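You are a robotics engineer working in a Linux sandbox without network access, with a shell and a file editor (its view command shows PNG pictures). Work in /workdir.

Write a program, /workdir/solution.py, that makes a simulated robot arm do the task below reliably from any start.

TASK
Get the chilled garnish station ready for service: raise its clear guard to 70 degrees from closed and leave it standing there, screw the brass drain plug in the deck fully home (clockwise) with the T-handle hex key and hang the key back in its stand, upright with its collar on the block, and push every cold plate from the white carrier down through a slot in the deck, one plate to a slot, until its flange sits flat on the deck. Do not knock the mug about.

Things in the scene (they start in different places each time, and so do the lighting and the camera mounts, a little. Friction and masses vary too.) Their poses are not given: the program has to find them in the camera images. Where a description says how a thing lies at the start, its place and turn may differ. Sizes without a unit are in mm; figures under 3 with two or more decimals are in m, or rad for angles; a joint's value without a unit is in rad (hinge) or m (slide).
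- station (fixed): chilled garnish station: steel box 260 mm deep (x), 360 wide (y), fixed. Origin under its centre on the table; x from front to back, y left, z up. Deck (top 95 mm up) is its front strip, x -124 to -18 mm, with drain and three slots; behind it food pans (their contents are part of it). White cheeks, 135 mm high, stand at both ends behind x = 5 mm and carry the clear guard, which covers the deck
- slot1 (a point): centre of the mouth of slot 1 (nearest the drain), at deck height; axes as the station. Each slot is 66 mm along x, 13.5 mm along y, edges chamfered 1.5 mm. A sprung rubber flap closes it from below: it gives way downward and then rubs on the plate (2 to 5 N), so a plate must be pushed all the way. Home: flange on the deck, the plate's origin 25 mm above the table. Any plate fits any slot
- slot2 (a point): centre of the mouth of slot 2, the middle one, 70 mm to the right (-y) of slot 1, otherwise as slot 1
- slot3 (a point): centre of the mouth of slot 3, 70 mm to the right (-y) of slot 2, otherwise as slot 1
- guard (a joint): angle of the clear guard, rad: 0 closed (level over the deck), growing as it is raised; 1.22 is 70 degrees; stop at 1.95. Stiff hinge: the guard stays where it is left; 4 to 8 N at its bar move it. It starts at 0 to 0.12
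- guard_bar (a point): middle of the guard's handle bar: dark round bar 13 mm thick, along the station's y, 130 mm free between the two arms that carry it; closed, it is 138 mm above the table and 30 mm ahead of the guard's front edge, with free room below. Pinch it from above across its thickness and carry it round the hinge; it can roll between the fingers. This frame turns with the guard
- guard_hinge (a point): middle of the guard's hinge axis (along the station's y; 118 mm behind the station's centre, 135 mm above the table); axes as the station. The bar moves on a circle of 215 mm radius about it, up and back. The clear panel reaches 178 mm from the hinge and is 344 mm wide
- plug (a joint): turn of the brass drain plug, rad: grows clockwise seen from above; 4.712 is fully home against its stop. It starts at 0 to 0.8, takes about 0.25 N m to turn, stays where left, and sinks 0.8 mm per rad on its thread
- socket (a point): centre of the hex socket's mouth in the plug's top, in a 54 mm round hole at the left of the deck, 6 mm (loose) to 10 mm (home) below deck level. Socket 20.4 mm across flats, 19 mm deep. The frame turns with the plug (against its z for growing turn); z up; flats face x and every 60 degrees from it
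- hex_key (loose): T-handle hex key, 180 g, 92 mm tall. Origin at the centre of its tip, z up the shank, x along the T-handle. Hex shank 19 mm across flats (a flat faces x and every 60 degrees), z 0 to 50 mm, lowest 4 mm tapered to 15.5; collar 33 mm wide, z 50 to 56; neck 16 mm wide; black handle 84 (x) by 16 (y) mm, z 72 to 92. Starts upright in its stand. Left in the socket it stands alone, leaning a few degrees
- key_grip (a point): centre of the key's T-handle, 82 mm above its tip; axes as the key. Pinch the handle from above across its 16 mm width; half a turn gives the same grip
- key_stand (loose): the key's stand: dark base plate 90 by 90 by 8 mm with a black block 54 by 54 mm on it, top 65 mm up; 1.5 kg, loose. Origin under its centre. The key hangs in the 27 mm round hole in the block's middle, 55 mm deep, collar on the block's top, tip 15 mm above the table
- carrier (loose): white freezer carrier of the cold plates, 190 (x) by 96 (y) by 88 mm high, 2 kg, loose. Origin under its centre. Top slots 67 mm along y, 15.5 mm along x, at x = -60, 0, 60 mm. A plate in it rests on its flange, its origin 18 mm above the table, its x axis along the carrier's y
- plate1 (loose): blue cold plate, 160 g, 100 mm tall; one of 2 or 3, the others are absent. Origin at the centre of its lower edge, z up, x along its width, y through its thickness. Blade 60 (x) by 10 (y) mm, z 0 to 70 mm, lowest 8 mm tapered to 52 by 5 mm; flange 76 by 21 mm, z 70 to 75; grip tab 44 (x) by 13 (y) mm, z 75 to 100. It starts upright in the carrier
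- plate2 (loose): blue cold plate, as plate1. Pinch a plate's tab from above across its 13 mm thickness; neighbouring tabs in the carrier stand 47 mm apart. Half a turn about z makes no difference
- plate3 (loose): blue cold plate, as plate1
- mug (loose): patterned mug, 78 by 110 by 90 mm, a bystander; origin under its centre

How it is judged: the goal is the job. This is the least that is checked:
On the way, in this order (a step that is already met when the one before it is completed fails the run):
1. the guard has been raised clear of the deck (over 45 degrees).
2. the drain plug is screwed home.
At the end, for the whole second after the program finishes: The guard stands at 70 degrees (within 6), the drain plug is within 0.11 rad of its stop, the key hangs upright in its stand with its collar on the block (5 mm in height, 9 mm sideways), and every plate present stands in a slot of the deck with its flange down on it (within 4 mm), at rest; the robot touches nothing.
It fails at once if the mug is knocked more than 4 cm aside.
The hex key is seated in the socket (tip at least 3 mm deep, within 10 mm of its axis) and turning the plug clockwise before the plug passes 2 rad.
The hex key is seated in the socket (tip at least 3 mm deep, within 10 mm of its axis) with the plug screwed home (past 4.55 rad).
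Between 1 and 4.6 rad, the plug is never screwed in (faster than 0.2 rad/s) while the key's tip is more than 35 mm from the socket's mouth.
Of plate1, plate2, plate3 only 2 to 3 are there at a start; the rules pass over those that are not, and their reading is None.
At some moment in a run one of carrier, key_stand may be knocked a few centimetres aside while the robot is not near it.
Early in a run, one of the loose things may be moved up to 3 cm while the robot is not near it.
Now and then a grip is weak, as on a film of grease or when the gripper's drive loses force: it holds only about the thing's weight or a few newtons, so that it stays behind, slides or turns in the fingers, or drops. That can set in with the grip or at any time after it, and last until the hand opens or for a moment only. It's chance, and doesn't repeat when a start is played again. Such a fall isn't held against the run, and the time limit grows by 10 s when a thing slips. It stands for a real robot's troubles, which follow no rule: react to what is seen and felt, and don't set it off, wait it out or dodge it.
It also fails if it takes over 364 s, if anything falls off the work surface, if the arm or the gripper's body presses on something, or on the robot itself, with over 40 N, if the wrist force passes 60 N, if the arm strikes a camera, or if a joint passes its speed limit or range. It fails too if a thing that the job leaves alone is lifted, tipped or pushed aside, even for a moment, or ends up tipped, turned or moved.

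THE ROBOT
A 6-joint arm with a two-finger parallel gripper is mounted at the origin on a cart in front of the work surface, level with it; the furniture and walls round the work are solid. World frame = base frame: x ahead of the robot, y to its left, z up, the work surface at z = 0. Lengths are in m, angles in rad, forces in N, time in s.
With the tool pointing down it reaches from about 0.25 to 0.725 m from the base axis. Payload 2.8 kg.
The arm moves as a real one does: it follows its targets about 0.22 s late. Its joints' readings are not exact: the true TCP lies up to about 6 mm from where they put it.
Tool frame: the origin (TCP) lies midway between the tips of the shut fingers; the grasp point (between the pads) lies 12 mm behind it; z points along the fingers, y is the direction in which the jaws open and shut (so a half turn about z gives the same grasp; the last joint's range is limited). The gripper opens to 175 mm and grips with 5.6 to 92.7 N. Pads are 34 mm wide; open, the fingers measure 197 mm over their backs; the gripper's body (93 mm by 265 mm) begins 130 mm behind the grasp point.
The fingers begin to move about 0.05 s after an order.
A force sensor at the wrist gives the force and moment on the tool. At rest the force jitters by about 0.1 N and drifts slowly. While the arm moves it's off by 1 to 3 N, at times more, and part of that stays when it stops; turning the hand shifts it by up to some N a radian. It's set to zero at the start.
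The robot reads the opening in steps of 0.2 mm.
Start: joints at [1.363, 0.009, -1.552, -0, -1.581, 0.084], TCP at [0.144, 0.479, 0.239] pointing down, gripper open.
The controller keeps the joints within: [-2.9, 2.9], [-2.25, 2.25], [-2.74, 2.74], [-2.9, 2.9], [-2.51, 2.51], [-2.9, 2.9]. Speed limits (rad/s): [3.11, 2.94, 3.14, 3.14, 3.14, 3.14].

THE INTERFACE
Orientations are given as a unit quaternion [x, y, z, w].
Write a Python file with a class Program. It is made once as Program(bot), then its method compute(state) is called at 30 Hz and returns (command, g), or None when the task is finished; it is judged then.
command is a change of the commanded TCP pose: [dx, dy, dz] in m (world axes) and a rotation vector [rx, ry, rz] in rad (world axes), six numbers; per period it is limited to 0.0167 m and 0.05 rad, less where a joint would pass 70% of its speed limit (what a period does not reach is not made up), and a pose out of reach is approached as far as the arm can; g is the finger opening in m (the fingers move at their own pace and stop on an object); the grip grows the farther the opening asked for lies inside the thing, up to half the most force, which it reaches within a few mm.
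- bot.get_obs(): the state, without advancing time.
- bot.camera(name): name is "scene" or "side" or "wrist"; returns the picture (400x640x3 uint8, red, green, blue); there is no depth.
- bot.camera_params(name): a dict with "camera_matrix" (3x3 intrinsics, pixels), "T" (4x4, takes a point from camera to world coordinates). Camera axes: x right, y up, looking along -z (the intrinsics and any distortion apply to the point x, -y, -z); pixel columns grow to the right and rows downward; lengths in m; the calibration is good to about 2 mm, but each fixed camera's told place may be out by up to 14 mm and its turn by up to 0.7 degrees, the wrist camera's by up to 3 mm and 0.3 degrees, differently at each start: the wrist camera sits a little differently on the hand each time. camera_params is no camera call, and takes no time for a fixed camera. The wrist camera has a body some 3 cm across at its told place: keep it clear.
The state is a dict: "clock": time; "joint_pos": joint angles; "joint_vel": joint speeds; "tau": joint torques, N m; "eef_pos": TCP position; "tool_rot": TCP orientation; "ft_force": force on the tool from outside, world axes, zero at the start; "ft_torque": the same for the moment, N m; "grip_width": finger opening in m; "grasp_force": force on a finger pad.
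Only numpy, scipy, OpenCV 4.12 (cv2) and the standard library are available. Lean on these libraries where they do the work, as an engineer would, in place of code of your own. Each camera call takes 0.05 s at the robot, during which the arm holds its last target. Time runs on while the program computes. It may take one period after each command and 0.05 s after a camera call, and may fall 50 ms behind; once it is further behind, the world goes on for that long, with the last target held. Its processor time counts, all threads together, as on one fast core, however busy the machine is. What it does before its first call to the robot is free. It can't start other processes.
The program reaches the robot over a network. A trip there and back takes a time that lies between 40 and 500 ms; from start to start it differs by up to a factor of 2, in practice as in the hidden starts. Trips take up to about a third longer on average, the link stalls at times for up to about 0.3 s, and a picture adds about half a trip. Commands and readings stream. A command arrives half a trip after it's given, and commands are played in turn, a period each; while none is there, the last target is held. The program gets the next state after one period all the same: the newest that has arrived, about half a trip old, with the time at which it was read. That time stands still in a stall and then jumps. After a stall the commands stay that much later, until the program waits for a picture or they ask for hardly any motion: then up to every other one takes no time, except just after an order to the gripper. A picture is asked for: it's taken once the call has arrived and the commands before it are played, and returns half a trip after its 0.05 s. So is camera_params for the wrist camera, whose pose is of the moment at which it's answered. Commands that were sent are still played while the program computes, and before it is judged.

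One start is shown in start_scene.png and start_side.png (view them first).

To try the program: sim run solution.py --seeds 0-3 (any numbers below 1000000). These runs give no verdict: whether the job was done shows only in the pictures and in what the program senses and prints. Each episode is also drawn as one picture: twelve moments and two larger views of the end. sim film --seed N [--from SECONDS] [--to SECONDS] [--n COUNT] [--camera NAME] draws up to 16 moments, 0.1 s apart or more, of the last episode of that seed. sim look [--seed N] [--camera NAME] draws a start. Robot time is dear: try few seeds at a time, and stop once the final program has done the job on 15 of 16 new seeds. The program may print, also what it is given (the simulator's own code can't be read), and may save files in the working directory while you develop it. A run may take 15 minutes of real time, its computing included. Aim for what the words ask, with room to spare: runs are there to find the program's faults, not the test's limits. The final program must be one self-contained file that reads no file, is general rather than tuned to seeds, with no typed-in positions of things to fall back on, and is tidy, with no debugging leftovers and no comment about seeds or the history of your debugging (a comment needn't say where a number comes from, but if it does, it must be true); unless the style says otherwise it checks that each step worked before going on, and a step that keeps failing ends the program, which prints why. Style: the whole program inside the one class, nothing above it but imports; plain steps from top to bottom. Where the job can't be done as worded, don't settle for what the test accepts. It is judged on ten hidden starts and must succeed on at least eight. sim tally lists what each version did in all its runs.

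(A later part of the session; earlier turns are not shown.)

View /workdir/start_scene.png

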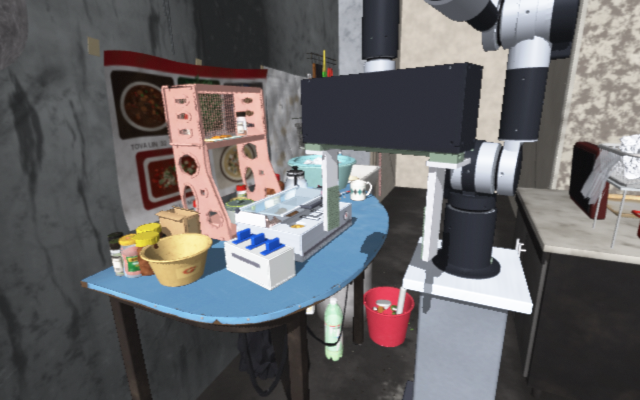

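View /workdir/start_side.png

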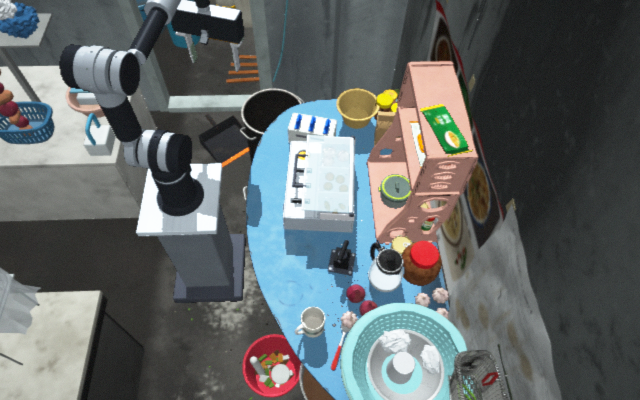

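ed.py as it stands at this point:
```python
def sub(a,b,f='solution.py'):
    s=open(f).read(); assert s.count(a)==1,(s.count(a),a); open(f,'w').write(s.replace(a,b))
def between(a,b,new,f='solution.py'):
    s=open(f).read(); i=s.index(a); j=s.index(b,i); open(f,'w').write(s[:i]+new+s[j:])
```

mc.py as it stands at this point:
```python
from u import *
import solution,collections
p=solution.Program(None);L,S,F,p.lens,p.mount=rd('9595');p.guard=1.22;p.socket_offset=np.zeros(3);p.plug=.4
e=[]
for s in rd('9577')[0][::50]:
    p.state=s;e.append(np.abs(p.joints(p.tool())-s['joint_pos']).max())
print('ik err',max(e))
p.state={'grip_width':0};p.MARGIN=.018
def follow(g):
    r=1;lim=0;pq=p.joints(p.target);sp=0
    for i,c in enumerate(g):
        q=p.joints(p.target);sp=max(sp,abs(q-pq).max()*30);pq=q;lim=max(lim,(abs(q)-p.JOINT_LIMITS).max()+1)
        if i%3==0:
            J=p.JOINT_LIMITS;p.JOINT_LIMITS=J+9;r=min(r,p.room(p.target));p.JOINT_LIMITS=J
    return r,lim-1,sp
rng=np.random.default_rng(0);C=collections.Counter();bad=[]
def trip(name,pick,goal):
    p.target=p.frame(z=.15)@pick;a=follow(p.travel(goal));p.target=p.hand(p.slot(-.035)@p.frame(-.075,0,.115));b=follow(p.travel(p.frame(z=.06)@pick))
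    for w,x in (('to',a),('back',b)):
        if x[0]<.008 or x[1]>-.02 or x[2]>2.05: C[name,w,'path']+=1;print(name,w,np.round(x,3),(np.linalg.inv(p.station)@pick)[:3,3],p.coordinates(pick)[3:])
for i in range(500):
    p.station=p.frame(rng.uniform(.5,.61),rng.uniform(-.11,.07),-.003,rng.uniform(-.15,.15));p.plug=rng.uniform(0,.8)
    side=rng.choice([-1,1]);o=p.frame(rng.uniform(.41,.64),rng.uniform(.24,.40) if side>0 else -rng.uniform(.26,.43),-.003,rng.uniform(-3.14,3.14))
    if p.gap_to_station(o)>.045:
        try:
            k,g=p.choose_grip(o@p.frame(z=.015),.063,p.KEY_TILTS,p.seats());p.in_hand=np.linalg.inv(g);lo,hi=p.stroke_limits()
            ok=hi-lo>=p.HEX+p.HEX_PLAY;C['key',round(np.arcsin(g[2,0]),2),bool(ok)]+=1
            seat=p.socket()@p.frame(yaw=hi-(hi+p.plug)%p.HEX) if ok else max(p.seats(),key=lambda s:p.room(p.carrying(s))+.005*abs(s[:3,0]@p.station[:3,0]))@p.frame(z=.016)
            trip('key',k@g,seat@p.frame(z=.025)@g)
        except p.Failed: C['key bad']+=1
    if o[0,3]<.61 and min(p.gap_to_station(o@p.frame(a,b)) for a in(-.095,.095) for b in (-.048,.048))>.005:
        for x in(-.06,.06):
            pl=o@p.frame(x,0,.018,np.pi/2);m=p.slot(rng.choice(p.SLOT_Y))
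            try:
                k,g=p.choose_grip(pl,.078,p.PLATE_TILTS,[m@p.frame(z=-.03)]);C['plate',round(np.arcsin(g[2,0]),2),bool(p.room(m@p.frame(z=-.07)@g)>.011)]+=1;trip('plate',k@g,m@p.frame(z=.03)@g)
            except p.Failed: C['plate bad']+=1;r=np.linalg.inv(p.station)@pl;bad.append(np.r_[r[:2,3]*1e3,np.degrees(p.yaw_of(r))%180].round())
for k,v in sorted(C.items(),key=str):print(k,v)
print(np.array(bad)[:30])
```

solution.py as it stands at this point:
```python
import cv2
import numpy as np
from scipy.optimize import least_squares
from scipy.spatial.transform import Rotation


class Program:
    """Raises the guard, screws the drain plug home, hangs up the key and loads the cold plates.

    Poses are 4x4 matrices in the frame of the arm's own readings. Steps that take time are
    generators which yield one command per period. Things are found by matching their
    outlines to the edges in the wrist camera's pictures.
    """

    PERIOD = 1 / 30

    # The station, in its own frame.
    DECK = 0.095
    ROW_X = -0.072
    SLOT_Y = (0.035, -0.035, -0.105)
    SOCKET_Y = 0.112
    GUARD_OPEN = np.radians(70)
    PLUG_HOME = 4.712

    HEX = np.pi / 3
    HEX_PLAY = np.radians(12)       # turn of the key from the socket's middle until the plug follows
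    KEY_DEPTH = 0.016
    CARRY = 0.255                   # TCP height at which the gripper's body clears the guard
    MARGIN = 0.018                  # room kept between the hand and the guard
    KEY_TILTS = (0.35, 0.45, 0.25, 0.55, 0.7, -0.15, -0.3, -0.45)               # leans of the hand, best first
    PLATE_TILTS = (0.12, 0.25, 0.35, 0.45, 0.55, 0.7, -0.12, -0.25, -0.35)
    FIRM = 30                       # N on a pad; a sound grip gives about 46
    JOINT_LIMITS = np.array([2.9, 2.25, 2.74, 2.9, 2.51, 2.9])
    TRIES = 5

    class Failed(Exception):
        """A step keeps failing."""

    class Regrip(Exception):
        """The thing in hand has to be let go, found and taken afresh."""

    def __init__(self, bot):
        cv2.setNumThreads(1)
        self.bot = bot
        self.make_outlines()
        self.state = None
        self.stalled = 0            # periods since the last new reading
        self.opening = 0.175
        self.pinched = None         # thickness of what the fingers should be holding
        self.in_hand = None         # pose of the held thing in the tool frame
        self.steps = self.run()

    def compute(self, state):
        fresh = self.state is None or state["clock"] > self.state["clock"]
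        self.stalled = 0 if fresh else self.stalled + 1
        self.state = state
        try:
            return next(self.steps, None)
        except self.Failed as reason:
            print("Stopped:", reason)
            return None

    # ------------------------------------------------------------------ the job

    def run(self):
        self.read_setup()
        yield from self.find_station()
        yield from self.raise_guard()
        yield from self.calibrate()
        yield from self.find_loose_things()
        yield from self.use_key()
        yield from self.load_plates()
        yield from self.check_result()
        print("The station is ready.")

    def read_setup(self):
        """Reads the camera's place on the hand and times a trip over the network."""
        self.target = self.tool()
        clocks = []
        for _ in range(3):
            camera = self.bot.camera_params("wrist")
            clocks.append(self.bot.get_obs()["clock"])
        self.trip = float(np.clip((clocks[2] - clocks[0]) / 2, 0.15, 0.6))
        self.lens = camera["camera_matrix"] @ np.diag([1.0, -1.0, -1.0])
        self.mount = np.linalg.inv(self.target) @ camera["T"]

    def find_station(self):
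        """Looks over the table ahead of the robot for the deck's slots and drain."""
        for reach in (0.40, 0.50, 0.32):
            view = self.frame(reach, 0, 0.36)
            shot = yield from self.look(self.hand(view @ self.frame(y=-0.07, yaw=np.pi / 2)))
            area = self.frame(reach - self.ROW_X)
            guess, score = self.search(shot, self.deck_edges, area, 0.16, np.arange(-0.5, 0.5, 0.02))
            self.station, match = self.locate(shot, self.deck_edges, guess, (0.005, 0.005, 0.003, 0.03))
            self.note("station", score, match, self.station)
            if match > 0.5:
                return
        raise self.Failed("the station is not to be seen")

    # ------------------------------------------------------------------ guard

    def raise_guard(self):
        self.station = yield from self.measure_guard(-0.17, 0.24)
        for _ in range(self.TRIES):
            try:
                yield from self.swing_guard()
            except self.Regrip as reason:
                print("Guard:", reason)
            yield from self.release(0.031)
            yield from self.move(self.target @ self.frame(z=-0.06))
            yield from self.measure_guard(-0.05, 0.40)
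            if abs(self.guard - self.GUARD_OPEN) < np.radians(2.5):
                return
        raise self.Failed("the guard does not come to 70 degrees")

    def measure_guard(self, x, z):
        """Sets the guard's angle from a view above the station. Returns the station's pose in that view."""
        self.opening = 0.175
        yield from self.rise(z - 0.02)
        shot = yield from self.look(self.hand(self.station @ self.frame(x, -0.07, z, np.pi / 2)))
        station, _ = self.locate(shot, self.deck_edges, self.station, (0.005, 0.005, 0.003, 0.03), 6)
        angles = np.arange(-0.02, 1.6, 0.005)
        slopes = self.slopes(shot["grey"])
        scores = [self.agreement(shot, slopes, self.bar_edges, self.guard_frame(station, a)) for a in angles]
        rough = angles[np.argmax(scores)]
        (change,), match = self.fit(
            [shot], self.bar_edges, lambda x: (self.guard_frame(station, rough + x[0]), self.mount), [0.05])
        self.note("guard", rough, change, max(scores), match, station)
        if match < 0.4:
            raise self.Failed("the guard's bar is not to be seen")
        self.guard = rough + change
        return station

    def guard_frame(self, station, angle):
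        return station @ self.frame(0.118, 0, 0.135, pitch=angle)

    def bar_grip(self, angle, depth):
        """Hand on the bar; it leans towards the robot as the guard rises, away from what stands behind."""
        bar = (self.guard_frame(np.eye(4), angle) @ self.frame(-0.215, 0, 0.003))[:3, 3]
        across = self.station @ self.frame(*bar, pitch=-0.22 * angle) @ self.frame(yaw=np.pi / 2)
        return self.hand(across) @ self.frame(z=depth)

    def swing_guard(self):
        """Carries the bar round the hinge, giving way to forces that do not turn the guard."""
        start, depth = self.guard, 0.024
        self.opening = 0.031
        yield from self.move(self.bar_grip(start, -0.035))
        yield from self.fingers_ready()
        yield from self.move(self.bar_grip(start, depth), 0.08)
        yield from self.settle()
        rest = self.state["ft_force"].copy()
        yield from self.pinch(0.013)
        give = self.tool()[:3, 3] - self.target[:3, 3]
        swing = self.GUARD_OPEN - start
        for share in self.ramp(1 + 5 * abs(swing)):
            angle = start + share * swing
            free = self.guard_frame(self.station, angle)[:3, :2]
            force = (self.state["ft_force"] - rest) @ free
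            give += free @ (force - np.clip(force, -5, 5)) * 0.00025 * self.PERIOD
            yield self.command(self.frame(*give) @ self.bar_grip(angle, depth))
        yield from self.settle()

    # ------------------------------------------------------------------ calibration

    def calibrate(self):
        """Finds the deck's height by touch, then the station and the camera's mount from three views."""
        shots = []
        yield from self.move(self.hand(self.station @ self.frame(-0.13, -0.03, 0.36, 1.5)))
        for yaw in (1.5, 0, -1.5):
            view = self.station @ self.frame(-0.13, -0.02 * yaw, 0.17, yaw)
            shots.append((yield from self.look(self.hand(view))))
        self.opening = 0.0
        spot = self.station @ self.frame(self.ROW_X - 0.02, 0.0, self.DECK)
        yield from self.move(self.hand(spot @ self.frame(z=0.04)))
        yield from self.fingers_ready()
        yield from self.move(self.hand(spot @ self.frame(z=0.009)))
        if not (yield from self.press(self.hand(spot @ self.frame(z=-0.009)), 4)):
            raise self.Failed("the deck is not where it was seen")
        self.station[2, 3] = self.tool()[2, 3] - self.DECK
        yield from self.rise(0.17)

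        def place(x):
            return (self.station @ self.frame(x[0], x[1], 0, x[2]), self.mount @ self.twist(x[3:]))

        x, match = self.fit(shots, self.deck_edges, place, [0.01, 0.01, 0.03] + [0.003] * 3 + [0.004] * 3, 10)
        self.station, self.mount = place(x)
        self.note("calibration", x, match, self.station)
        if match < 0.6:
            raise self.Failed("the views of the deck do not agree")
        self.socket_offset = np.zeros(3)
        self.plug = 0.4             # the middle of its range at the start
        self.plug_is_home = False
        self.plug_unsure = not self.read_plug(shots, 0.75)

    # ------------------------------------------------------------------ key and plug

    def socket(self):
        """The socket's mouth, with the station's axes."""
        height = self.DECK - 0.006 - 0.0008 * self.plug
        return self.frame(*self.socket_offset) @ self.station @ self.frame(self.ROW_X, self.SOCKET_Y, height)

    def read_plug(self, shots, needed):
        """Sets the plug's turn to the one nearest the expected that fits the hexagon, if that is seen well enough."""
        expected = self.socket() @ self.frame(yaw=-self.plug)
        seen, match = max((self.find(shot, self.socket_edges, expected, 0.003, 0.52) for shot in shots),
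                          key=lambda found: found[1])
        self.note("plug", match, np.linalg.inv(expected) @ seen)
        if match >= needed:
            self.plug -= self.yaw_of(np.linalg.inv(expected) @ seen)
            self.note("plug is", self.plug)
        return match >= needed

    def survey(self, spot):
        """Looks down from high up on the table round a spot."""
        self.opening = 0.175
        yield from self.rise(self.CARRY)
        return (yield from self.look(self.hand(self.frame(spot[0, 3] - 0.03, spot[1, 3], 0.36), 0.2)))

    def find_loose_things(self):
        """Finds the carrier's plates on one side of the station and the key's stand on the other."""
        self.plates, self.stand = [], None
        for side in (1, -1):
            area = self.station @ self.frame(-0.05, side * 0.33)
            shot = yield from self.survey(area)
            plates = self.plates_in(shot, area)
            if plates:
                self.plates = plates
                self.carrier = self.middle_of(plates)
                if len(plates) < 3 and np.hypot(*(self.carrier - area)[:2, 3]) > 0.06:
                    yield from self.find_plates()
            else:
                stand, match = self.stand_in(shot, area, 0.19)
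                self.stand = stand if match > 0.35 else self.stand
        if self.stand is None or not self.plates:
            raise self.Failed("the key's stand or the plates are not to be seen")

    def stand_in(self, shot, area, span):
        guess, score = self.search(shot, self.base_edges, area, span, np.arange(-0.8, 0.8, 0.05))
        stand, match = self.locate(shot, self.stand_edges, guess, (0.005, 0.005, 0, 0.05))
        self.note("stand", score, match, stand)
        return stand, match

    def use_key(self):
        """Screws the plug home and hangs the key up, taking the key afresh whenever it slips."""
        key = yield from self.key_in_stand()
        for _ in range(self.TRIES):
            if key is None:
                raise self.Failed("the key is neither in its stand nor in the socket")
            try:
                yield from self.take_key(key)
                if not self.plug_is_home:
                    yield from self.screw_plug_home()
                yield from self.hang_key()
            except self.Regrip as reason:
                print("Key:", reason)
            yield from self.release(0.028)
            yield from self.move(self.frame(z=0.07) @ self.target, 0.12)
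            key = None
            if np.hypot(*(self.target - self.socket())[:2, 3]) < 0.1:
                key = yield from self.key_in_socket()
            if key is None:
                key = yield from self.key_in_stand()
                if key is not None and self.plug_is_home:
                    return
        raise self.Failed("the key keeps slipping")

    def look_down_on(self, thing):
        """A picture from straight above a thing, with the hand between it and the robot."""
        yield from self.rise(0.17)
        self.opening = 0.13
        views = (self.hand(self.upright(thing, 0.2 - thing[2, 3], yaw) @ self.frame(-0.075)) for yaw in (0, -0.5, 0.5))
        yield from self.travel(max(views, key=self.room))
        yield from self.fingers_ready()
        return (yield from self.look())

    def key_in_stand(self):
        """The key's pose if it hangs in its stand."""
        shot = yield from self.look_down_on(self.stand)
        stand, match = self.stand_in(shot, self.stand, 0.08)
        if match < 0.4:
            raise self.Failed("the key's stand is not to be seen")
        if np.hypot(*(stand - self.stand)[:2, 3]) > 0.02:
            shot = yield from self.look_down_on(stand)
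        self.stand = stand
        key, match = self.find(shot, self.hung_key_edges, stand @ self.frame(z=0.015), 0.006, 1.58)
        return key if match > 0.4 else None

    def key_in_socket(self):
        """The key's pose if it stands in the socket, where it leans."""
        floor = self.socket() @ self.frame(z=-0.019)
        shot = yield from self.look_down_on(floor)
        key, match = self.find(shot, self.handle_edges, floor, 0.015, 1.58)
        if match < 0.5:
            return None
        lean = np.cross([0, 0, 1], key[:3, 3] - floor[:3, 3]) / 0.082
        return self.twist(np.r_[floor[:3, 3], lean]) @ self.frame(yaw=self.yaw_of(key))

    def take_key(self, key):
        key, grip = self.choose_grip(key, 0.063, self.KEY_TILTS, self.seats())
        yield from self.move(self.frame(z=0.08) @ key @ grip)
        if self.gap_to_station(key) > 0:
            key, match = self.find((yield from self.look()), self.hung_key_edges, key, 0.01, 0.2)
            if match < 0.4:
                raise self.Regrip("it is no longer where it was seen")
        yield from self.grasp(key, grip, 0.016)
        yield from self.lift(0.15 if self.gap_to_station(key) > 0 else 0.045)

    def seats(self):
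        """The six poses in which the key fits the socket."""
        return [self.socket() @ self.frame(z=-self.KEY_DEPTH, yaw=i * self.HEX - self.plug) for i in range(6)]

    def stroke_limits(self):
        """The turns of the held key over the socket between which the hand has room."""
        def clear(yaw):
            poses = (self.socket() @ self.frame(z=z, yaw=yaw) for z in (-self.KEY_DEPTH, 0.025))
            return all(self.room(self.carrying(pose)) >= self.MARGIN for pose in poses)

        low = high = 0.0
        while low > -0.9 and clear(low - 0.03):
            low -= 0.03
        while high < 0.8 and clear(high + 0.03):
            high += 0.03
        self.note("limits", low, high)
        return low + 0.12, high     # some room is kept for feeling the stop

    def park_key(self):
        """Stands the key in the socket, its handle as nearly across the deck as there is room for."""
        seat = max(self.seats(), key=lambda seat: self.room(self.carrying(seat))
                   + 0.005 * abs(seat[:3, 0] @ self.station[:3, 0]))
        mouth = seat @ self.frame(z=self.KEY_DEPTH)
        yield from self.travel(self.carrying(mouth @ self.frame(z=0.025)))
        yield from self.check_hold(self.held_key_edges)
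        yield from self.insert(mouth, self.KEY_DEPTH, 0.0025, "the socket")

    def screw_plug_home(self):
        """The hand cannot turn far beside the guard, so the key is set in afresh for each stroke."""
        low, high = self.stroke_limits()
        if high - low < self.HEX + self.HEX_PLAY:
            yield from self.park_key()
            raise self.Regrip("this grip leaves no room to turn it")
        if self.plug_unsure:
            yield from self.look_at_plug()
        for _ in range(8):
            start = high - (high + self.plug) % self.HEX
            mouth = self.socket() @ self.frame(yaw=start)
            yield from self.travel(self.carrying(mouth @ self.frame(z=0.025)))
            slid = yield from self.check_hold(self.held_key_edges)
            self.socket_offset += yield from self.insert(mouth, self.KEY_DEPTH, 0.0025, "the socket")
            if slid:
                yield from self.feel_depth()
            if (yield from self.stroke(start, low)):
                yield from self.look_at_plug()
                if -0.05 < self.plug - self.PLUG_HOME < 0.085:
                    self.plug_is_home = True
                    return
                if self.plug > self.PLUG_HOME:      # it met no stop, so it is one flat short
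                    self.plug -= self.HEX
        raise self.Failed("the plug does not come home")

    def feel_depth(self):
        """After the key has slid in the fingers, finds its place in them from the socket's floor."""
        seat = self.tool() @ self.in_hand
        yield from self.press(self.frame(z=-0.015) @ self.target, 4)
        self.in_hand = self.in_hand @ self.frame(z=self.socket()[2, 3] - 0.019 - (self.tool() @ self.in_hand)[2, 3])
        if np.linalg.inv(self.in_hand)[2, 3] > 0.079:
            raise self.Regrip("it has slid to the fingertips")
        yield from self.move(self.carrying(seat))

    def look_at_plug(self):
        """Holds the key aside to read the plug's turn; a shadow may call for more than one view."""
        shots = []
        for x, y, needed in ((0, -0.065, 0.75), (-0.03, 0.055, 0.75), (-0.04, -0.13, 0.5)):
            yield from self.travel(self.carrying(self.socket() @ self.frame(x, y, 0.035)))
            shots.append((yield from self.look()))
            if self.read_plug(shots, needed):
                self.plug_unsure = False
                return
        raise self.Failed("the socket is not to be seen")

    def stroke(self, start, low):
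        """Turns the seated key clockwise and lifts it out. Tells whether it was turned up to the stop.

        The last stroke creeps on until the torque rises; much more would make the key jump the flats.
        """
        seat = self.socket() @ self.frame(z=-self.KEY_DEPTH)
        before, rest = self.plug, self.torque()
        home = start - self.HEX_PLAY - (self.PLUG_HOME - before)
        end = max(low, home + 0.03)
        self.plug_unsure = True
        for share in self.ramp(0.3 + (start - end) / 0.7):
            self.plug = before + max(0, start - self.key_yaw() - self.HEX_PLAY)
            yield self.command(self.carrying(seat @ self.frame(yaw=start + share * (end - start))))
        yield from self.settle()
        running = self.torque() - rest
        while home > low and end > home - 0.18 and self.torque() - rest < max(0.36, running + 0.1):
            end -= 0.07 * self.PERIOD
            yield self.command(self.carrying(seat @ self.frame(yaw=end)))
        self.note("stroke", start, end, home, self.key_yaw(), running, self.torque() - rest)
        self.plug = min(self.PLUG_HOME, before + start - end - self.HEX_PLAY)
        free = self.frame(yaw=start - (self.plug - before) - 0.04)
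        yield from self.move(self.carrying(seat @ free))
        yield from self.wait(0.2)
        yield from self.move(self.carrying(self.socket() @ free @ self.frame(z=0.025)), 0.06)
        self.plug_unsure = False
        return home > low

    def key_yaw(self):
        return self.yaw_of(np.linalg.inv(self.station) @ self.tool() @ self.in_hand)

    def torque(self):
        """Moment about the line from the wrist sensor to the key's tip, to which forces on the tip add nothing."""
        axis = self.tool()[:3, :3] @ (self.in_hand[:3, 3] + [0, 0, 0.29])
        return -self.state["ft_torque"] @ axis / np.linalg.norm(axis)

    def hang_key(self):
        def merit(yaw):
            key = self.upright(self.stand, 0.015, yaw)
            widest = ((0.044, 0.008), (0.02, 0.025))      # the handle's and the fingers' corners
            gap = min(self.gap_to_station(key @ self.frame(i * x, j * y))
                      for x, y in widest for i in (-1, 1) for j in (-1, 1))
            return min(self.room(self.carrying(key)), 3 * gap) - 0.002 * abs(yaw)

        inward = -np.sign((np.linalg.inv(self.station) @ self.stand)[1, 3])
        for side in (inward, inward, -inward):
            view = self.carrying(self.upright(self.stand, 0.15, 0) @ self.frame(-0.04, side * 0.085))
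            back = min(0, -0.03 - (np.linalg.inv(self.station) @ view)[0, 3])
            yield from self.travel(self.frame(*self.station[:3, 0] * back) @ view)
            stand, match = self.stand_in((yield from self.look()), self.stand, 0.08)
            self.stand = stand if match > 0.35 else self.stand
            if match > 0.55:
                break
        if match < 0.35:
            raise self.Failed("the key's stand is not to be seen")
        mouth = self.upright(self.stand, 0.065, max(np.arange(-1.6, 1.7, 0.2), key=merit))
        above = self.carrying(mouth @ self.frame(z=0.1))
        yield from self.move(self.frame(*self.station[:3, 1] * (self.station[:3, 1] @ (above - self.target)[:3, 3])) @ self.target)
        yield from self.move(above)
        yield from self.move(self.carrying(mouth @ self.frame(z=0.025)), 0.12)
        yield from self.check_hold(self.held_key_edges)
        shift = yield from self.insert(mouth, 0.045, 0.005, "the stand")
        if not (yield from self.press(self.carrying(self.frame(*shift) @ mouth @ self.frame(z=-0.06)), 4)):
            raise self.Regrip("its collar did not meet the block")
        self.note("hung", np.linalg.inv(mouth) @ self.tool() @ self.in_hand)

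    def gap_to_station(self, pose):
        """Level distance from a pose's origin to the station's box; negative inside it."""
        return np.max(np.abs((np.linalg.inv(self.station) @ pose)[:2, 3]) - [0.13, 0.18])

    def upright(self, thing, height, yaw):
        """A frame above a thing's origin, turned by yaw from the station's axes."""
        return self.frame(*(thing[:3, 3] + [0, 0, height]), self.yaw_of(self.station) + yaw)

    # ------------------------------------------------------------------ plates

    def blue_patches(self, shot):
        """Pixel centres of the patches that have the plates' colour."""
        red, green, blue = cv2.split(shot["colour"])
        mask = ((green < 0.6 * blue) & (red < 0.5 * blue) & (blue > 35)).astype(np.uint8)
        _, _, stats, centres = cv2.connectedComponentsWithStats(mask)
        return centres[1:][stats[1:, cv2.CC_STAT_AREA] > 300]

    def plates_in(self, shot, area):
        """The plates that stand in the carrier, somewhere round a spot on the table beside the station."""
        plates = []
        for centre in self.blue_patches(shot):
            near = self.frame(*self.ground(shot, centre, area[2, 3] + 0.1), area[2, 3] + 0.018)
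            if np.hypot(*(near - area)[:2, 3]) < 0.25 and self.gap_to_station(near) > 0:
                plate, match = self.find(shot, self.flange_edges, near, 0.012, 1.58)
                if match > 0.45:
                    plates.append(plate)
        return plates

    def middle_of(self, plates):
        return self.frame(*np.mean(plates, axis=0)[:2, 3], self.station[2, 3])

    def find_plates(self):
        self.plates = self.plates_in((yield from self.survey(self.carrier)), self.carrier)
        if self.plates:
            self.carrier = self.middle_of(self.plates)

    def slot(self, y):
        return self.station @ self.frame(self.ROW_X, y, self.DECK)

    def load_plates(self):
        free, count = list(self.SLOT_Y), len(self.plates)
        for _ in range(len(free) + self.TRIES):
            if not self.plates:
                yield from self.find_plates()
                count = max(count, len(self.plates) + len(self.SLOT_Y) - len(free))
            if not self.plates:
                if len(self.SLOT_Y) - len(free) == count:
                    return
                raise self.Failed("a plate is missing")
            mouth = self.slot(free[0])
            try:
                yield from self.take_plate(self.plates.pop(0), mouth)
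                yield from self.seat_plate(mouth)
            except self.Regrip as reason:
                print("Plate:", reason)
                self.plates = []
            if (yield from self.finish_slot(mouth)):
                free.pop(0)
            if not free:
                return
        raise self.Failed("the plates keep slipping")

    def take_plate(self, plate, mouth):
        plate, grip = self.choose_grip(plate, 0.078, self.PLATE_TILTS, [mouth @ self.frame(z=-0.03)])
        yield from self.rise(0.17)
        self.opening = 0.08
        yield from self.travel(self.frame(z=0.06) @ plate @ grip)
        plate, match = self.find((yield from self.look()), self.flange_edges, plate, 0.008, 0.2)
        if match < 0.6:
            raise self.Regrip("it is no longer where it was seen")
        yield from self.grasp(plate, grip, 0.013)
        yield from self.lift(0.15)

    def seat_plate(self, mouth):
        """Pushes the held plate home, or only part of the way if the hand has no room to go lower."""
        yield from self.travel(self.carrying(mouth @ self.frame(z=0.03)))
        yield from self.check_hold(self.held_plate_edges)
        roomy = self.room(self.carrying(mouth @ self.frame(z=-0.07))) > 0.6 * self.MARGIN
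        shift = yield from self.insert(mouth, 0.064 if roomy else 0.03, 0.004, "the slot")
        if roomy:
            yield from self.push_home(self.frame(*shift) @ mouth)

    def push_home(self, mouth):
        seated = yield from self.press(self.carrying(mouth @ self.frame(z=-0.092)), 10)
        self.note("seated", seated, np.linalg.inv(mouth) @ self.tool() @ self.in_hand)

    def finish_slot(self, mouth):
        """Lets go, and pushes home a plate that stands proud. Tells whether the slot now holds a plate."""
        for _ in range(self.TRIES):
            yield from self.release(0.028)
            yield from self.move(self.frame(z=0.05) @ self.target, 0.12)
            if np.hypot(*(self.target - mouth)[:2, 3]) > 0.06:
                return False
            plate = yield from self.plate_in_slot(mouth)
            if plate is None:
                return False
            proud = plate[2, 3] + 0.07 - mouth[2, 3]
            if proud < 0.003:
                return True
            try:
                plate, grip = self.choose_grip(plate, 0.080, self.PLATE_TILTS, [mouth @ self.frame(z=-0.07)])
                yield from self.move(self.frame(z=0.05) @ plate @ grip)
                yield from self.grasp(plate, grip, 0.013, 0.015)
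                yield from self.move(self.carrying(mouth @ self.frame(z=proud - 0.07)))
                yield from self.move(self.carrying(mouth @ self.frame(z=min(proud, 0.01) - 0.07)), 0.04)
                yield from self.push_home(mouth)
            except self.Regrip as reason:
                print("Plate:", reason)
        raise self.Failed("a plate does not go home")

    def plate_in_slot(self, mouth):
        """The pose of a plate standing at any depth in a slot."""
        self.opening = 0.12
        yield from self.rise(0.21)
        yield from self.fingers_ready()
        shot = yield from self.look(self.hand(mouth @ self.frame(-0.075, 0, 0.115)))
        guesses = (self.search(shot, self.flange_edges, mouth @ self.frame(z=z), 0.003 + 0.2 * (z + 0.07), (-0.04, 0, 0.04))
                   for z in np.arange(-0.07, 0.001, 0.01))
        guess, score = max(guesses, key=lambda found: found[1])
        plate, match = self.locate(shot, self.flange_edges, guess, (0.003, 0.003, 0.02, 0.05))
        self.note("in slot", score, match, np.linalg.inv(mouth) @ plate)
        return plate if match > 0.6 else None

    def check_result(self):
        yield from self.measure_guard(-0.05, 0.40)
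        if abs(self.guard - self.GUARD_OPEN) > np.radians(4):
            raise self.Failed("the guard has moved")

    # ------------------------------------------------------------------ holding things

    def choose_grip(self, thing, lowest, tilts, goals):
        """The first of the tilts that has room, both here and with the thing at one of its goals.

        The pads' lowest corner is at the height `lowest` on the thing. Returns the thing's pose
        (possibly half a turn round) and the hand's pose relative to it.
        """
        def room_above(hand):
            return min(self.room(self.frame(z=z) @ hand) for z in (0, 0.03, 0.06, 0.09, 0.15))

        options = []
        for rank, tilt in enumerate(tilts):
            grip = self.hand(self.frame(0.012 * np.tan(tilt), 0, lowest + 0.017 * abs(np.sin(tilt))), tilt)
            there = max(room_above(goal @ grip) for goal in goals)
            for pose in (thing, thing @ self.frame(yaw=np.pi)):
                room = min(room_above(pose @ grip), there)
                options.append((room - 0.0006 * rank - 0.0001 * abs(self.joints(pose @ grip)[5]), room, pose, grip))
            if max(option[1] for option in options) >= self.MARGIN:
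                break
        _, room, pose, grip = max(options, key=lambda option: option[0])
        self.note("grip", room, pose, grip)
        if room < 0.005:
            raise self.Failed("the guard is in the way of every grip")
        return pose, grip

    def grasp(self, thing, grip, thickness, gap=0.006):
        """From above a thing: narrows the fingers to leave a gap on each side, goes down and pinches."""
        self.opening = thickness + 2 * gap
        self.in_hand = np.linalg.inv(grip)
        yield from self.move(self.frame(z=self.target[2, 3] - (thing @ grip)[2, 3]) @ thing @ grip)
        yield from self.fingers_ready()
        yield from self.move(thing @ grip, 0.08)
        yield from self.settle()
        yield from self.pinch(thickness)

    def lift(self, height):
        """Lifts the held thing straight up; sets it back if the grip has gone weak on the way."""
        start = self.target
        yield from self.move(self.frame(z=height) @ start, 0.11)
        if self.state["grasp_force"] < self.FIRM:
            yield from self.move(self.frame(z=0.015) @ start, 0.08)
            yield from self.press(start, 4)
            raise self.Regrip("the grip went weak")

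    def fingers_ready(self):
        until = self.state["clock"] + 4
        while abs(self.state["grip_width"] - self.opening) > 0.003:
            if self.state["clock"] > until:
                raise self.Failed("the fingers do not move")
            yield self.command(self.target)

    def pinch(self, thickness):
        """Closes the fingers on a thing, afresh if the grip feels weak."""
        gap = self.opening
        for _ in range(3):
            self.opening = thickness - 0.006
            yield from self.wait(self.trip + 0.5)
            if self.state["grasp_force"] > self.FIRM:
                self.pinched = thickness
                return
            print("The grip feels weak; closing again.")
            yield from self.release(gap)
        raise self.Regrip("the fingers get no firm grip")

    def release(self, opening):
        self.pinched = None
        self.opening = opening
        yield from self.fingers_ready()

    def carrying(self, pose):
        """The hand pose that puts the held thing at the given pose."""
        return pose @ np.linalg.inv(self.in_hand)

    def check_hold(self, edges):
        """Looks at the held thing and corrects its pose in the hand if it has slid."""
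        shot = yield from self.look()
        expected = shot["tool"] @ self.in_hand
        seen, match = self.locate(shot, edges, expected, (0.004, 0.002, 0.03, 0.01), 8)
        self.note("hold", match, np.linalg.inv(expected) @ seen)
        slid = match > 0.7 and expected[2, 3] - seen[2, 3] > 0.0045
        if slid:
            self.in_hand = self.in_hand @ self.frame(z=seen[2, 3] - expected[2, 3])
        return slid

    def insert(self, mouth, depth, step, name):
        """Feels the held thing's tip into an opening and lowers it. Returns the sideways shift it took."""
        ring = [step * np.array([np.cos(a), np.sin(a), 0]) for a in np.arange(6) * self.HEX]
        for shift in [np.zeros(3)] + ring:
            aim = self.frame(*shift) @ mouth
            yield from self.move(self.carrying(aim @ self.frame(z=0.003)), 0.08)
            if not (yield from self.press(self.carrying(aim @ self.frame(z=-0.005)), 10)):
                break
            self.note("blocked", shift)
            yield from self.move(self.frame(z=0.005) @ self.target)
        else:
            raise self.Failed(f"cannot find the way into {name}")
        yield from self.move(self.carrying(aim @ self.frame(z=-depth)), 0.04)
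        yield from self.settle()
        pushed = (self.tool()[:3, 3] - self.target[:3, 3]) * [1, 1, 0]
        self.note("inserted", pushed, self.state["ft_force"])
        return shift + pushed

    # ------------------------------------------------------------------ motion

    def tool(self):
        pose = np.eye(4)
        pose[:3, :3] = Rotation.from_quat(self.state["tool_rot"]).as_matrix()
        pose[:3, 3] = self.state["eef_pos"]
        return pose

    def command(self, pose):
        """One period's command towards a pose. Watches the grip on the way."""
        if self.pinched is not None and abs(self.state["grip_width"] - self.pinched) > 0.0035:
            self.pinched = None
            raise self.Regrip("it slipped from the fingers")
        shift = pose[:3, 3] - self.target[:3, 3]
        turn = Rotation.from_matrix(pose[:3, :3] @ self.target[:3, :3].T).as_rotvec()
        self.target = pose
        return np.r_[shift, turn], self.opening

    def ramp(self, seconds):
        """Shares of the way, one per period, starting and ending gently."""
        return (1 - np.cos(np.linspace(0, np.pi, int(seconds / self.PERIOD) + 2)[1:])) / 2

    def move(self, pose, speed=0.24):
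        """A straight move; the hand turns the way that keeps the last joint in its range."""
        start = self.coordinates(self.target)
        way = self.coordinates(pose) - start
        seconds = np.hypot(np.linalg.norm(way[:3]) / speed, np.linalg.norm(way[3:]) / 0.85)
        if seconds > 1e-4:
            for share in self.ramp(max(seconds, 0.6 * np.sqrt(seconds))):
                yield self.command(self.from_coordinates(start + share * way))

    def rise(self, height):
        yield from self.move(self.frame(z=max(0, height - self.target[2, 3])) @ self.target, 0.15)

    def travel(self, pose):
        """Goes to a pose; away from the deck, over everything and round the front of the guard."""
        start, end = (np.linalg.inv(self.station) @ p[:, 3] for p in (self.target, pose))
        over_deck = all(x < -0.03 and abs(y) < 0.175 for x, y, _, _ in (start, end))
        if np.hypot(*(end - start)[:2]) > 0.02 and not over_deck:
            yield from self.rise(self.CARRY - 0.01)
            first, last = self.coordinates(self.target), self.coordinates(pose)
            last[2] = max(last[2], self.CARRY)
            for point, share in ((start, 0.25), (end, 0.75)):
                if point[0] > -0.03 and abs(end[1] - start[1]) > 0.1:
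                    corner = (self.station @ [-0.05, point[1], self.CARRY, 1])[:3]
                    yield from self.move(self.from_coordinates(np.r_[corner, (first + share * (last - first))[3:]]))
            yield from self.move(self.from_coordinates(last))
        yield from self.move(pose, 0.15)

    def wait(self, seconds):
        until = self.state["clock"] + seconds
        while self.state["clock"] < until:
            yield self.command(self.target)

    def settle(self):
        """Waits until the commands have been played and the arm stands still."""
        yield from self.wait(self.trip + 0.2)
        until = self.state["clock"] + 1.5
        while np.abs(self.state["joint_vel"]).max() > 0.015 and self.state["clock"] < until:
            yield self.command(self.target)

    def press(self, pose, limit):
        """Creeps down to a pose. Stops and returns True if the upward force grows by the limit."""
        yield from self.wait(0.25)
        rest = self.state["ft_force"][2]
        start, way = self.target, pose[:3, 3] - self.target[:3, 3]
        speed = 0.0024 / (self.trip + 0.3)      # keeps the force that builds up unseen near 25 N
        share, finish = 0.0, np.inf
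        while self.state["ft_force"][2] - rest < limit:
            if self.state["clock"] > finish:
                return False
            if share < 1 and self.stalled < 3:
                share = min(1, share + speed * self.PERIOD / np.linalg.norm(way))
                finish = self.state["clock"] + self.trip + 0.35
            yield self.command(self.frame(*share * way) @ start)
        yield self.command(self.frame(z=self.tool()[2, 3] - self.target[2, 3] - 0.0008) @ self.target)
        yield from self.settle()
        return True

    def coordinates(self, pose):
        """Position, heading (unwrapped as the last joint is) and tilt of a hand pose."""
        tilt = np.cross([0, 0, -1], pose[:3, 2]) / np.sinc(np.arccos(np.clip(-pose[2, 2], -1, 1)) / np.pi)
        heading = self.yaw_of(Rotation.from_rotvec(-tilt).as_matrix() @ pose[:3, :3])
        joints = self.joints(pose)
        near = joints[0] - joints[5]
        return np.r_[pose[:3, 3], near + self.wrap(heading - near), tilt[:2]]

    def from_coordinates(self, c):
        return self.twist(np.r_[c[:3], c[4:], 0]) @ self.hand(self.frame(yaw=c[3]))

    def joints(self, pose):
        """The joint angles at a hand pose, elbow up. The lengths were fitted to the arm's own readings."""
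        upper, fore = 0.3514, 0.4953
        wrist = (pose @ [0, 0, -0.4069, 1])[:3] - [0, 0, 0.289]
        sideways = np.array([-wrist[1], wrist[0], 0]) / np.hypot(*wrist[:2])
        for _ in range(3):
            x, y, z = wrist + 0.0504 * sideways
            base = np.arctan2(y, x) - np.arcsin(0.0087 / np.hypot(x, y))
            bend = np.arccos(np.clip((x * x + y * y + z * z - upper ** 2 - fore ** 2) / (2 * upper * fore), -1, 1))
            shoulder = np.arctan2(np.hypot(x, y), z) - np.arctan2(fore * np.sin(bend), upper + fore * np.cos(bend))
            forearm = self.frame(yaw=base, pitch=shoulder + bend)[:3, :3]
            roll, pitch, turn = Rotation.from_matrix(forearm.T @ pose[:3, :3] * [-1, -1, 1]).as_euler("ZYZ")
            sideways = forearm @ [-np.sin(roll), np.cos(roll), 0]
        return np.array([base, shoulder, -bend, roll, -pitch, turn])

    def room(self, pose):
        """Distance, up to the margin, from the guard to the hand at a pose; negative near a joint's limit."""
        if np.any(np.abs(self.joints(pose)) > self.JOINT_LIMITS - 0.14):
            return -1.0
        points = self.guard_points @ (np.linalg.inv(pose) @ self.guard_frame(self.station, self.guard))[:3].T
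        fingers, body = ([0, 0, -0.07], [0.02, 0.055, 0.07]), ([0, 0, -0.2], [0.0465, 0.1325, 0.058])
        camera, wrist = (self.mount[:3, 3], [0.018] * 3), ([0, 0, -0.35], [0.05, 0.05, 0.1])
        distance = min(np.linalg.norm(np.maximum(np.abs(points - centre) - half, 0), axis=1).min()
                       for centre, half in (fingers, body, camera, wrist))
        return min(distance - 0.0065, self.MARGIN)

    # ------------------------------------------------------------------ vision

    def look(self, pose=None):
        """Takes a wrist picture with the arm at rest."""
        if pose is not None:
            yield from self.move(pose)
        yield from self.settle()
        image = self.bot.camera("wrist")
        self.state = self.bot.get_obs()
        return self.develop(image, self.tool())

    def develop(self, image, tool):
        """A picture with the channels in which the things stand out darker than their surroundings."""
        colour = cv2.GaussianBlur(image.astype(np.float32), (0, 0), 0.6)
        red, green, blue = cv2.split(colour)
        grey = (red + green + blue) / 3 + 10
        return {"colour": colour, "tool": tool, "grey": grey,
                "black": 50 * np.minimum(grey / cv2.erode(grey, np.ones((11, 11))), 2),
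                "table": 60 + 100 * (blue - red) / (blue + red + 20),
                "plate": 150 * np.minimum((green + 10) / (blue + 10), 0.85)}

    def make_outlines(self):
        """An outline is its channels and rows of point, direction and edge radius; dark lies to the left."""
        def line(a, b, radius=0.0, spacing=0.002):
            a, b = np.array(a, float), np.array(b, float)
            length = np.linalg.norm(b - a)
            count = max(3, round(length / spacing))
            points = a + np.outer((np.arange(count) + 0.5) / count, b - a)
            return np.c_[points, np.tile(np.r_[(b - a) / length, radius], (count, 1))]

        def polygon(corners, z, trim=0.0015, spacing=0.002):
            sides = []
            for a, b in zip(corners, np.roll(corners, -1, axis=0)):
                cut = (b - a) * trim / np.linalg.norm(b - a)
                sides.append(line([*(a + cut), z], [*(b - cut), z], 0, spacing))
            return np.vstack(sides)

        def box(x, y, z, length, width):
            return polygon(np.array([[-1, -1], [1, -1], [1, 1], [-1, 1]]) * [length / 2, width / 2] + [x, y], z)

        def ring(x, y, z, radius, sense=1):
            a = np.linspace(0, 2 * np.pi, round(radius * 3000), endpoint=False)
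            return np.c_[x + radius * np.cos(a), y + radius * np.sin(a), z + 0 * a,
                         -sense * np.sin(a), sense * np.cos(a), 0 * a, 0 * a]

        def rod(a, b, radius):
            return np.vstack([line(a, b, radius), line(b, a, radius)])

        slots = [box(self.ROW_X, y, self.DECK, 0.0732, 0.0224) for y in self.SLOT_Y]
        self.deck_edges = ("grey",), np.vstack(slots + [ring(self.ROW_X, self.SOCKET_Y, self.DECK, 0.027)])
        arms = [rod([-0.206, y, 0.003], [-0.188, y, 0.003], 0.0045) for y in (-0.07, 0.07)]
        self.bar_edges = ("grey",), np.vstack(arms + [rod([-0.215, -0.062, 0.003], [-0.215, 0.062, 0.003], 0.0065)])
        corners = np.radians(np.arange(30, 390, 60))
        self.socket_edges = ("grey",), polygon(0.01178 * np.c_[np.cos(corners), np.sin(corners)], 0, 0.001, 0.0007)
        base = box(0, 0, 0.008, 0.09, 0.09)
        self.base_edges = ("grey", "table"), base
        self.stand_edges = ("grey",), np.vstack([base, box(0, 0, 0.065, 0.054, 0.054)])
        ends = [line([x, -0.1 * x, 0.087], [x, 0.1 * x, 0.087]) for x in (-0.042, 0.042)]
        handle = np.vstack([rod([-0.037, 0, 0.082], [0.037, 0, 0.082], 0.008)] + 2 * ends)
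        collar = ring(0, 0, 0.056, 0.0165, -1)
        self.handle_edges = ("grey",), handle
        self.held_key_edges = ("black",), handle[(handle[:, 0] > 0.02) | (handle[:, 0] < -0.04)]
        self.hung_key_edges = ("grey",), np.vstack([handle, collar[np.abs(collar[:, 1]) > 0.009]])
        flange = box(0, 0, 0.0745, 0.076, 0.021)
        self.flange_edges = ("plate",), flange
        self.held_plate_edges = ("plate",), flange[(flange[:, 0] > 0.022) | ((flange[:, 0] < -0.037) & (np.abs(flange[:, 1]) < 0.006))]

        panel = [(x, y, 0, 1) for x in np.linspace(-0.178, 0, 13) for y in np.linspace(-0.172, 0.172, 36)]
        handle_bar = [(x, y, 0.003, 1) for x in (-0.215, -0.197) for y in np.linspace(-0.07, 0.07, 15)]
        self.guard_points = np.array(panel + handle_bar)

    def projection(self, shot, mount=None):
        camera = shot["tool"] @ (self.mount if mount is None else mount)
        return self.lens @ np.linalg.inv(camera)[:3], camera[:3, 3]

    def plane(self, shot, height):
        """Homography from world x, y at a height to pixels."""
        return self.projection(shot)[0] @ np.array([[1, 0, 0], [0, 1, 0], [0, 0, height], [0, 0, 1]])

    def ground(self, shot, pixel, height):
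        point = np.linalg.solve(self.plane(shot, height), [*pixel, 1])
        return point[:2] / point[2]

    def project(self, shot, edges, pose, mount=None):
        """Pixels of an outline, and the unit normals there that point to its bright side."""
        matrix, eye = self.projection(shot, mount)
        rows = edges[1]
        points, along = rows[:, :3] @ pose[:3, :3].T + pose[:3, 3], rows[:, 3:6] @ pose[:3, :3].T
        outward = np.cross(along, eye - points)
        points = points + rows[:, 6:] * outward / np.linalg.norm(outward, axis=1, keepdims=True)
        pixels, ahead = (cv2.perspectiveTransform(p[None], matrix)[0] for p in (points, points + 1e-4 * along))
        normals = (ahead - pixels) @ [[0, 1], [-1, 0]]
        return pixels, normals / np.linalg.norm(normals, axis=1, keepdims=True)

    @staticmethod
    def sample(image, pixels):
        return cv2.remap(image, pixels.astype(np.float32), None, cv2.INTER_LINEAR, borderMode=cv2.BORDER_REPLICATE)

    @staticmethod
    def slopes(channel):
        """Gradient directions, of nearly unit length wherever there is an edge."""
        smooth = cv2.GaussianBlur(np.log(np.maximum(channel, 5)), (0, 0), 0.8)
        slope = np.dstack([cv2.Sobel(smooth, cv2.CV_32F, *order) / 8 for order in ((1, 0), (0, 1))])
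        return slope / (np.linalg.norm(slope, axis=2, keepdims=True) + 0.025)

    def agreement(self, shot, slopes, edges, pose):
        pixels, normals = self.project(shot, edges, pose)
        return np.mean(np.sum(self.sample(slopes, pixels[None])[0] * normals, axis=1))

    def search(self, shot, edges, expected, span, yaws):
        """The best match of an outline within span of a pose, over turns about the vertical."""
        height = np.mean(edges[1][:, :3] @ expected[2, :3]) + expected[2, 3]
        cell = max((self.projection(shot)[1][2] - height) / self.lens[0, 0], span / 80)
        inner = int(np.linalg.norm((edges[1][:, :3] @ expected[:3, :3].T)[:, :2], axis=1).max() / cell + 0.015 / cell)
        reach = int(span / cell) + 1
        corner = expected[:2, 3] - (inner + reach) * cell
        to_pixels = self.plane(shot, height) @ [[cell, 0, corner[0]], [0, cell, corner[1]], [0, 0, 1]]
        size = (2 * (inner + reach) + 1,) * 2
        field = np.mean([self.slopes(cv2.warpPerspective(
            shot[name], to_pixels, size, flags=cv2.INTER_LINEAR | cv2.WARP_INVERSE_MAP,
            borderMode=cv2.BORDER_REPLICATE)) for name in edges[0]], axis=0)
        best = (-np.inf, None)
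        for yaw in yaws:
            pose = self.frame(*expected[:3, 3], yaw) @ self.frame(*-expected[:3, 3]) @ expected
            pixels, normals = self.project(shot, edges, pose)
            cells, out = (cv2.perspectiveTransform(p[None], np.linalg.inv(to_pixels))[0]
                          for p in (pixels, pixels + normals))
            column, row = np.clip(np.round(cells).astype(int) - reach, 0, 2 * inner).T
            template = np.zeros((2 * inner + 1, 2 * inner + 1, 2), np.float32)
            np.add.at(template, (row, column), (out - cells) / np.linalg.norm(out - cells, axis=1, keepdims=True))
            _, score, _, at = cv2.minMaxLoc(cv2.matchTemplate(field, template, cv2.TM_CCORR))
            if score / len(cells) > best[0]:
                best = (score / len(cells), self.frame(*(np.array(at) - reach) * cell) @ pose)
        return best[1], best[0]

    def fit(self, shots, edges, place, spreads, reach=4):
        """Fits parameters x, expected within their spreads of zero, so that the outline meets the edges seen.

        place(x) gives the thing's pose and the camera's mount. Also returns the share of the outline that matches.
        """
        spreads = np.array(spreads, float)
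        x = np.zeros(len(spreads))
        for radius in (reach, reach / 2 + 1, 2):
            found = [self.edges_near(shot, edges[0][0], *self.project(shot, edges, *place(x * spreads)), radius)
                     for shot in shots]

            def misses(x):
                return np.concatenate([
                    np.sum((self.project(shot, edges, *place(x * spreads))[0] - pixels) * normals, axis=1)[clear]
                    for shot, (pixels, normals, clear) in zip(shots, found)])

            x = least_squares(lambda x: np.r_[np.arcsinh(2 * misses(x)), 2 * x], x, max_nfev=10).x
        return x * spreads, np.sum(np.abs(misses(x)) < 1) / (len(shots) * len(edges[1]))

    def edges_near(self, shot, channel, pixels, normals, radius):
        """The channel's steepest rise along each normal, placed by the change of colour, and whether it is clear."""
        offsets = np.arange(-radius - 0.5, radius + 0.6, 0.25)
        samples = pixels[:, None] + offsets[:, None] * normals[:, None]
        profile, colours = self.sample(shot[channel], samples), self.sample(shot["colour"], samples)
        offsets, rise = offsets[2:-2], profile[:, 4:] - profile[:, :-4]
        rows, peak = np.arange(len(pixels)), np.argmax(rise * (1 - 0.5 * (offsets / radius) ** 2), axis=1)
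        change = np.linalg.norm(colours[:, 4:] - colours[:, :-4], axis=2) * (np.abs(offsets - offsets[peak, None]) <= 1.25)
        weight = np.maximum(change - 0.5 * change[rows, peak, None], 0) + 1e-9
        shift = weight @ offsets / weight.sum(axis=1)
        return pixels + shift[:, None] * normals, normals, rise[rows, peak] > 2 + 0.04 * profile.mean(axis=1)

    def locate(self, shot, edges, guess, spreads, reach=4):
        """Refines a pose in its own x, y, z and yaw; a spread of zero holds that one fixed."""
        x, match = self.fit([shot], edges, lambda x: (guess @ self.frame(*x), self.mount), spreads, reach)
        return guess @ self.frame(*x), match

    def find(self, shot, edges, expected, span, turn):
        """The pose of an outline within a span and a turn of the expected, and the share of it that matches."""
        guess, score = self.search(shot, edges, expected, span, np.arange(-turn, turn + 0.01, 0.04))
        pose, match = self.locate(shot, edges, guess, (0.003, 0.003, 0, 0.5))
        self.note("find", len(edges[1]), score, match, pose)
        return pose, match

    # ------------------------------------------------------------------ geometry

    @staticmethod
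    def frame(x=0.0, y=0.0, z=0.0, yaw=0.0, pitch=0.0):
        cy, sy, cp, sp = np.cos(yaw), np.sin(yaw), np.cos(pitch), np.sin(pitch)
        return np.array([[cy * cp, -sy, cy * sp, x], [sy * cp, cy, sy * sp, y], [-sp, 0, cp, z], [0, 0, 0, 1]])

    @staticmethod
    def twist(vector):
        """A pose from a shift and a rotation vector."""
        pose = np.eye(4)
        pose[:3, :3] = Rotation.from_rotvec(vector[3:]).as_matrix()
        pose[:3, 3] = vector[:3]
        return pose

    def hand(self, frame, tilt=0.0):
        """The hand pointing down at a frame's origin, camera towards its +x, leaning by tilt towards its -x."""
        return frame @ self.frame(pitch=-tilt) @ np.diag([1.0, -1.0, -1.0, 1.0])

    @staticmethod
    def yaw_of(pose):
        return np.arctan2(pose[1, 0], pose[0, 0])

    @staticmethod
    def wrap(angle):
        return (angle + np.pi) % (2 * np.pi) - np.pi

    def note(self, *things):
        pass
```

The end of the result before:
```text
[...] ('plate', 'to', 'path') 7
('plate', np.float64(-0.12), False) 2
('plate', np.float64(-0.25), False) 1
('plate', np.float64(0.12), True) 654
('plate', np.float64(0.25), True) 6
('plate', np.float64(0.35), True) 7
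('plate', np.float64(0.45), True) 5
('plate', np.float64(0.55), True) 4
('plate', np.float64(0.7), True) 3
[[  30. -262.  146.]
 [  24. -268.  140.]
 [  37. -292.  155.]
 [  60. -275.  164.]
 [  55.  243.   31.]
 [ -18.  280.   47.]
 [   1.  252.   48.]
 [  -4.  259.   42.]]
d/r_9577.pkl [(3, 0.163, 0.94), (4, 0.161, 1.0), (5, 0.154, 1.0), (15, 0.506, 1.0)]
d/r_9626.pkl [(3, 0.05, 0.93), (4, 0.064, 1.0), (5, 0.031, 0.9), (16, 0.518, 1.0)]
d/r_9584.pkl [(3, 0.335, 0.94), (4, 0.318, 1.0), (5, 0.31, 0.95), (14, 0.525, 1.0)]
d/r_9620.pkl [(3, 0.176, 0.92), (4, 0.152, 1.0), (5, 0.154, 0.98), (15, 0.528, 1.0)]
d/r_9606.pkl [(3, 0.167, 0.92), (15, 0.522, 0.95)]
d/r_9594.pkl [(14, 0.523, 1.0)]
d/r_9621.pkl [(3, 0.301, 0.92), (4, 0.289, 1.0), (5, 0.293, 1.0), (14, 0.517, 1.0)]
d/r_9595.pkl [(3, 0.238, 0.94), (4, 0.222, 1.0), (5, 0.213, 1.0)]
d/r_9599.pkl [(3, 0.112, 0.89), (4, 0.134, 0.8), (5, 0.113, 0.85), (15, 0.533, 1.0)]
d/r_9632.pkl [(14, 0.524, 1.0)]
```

```bash
cd /workdir; python3 - <<'E'
from ed import *
sub("    JOINT_LIMITS = np.array([2.9, 2.25, 2.74, 2.9, 2.51, 2.9])\n","    JOINT_LIMITS = np.array([2.8, 2.15, 2.62, 2.8, 2.4, 2.84])                  # a little inside the controller's\n")
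sub('''        if np.any(np.abs(self.joints(pose)) > self.JOINT_LIMITS - 0.14):
''','''        joints = np.abs(self.joints(pose))
        if np.any(joints > self.JOINT_LIMITS) or joints[2] < 0.55:
''')
sub("negative near a joint's limit.","negative at the edge of its reach.")
sub("(0.35, 0.45, 0.25, 0.55, 0.7, -0.15, -0.3, -0.45)               #","(0.35, 0.45, 0.25, 0.55, 0.12, 0.7, 0, -0.15, -0.3, -0.45)      #")
sub("(0, 0.03, 0.06, 0.09, 0.15))","(0, 0.03, 0.06, 0.09, 0.16))")
sub("-0.05 < self.plug - self.PLUG_HOME < 0.085","-0.04 < self.plug - self.PLUG_HOME < 0.075")
sub("x[0]<.008 or x[1]>-.02","x[0]<.008 or x[1]>.04",'mc.py')
E
python3 mc.py | tail -70
```

```text
ik err 0.0003707660559797987
key back [-1.    -0.541  1.136] [0.0562 0.4071 0.0838] [2.2031 0.2823 0.2068]
key back [-1.    -0.228  1.481] [ 0.0936 -0.2681  0.08  ] [2.2109 0.0962 0.0717]
key to [-1.   -0.34  1.36] [0.0136 0.2641 0.0822] [-1.9373 -0.2334  0.0896]
key back [-1.    -0.31   1.426] [0.0136 0.2641 0.0822] [-1.9373 -0.2334  0.0896]
key to [ 0.018 -0.183  2.359] [0.1114 0.2916 0.089 ] [-0.24   -0.1664 -0.6799]
key back [ 0.002 -0.516  1.606] [ 0.0036 -0.2544  0.089 ] [-0.7549 -0.4796 -0.5099]
key to [ 0.018 -0.385  2.716] [0.0503 0.292  0.089 ] [ 0.2579  0.1785 -0.6769]
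key back [-1.    -0.401  1.407] [ 0.0451 -0.2311  0.08  ] [2.041  0.107  0.0544]
key bad 10
plate bad 19
('key', 'back', 'path') 5
('key', 'to', 'path') 3
('key', np.float64(-0.15), False) 4
('key', np.float64(0.0), False) 4
('key', np.float64(0.12), False) 11
('key', np.float64(0.25), True) 16
('key', np.float64(0.35), True) 407
('key', np.float64(0.45), True) 3
('key', np.float64(0.55), True) 1
('key', np.float64(0.7), False) 1
('key', np.float64(0.7), True) 6
('plate', np.float64(0.12), True) 635
('plate', np.float64(0.25), True) 9
('plate', np.float64(0.35), True) 9
('plate', np.float64(0.45), True) 7
('plate', np.float64(0.55), True) 6
('plate', np.float64(0.7), False) 1
('plate', np.float64(0.7), True) 4
[[  54.  273.   55.]
 [  30. -262.  146.]
 [  33.  276.   44.]
 [  24. -268.  140.]
 [  58. -253.   83.]
 [  37. -292.  155.]
 [  60. -275.  164.]
 [  55.  243.   31.]
 [  28.  402.  131.]
 [ -18.  280.   47.]
 [  86. -356.   51.]
 [ 159. -356.   69.]
 [ 133.  372.  104.]
 [  41. -276.  138.]
 [ 151. -429.   49.]
 [  18. -265.  130.]
 [   1.  252.   48.]
 [  -4.  259.   42.]
 [ -40. -257.  116.]]
```

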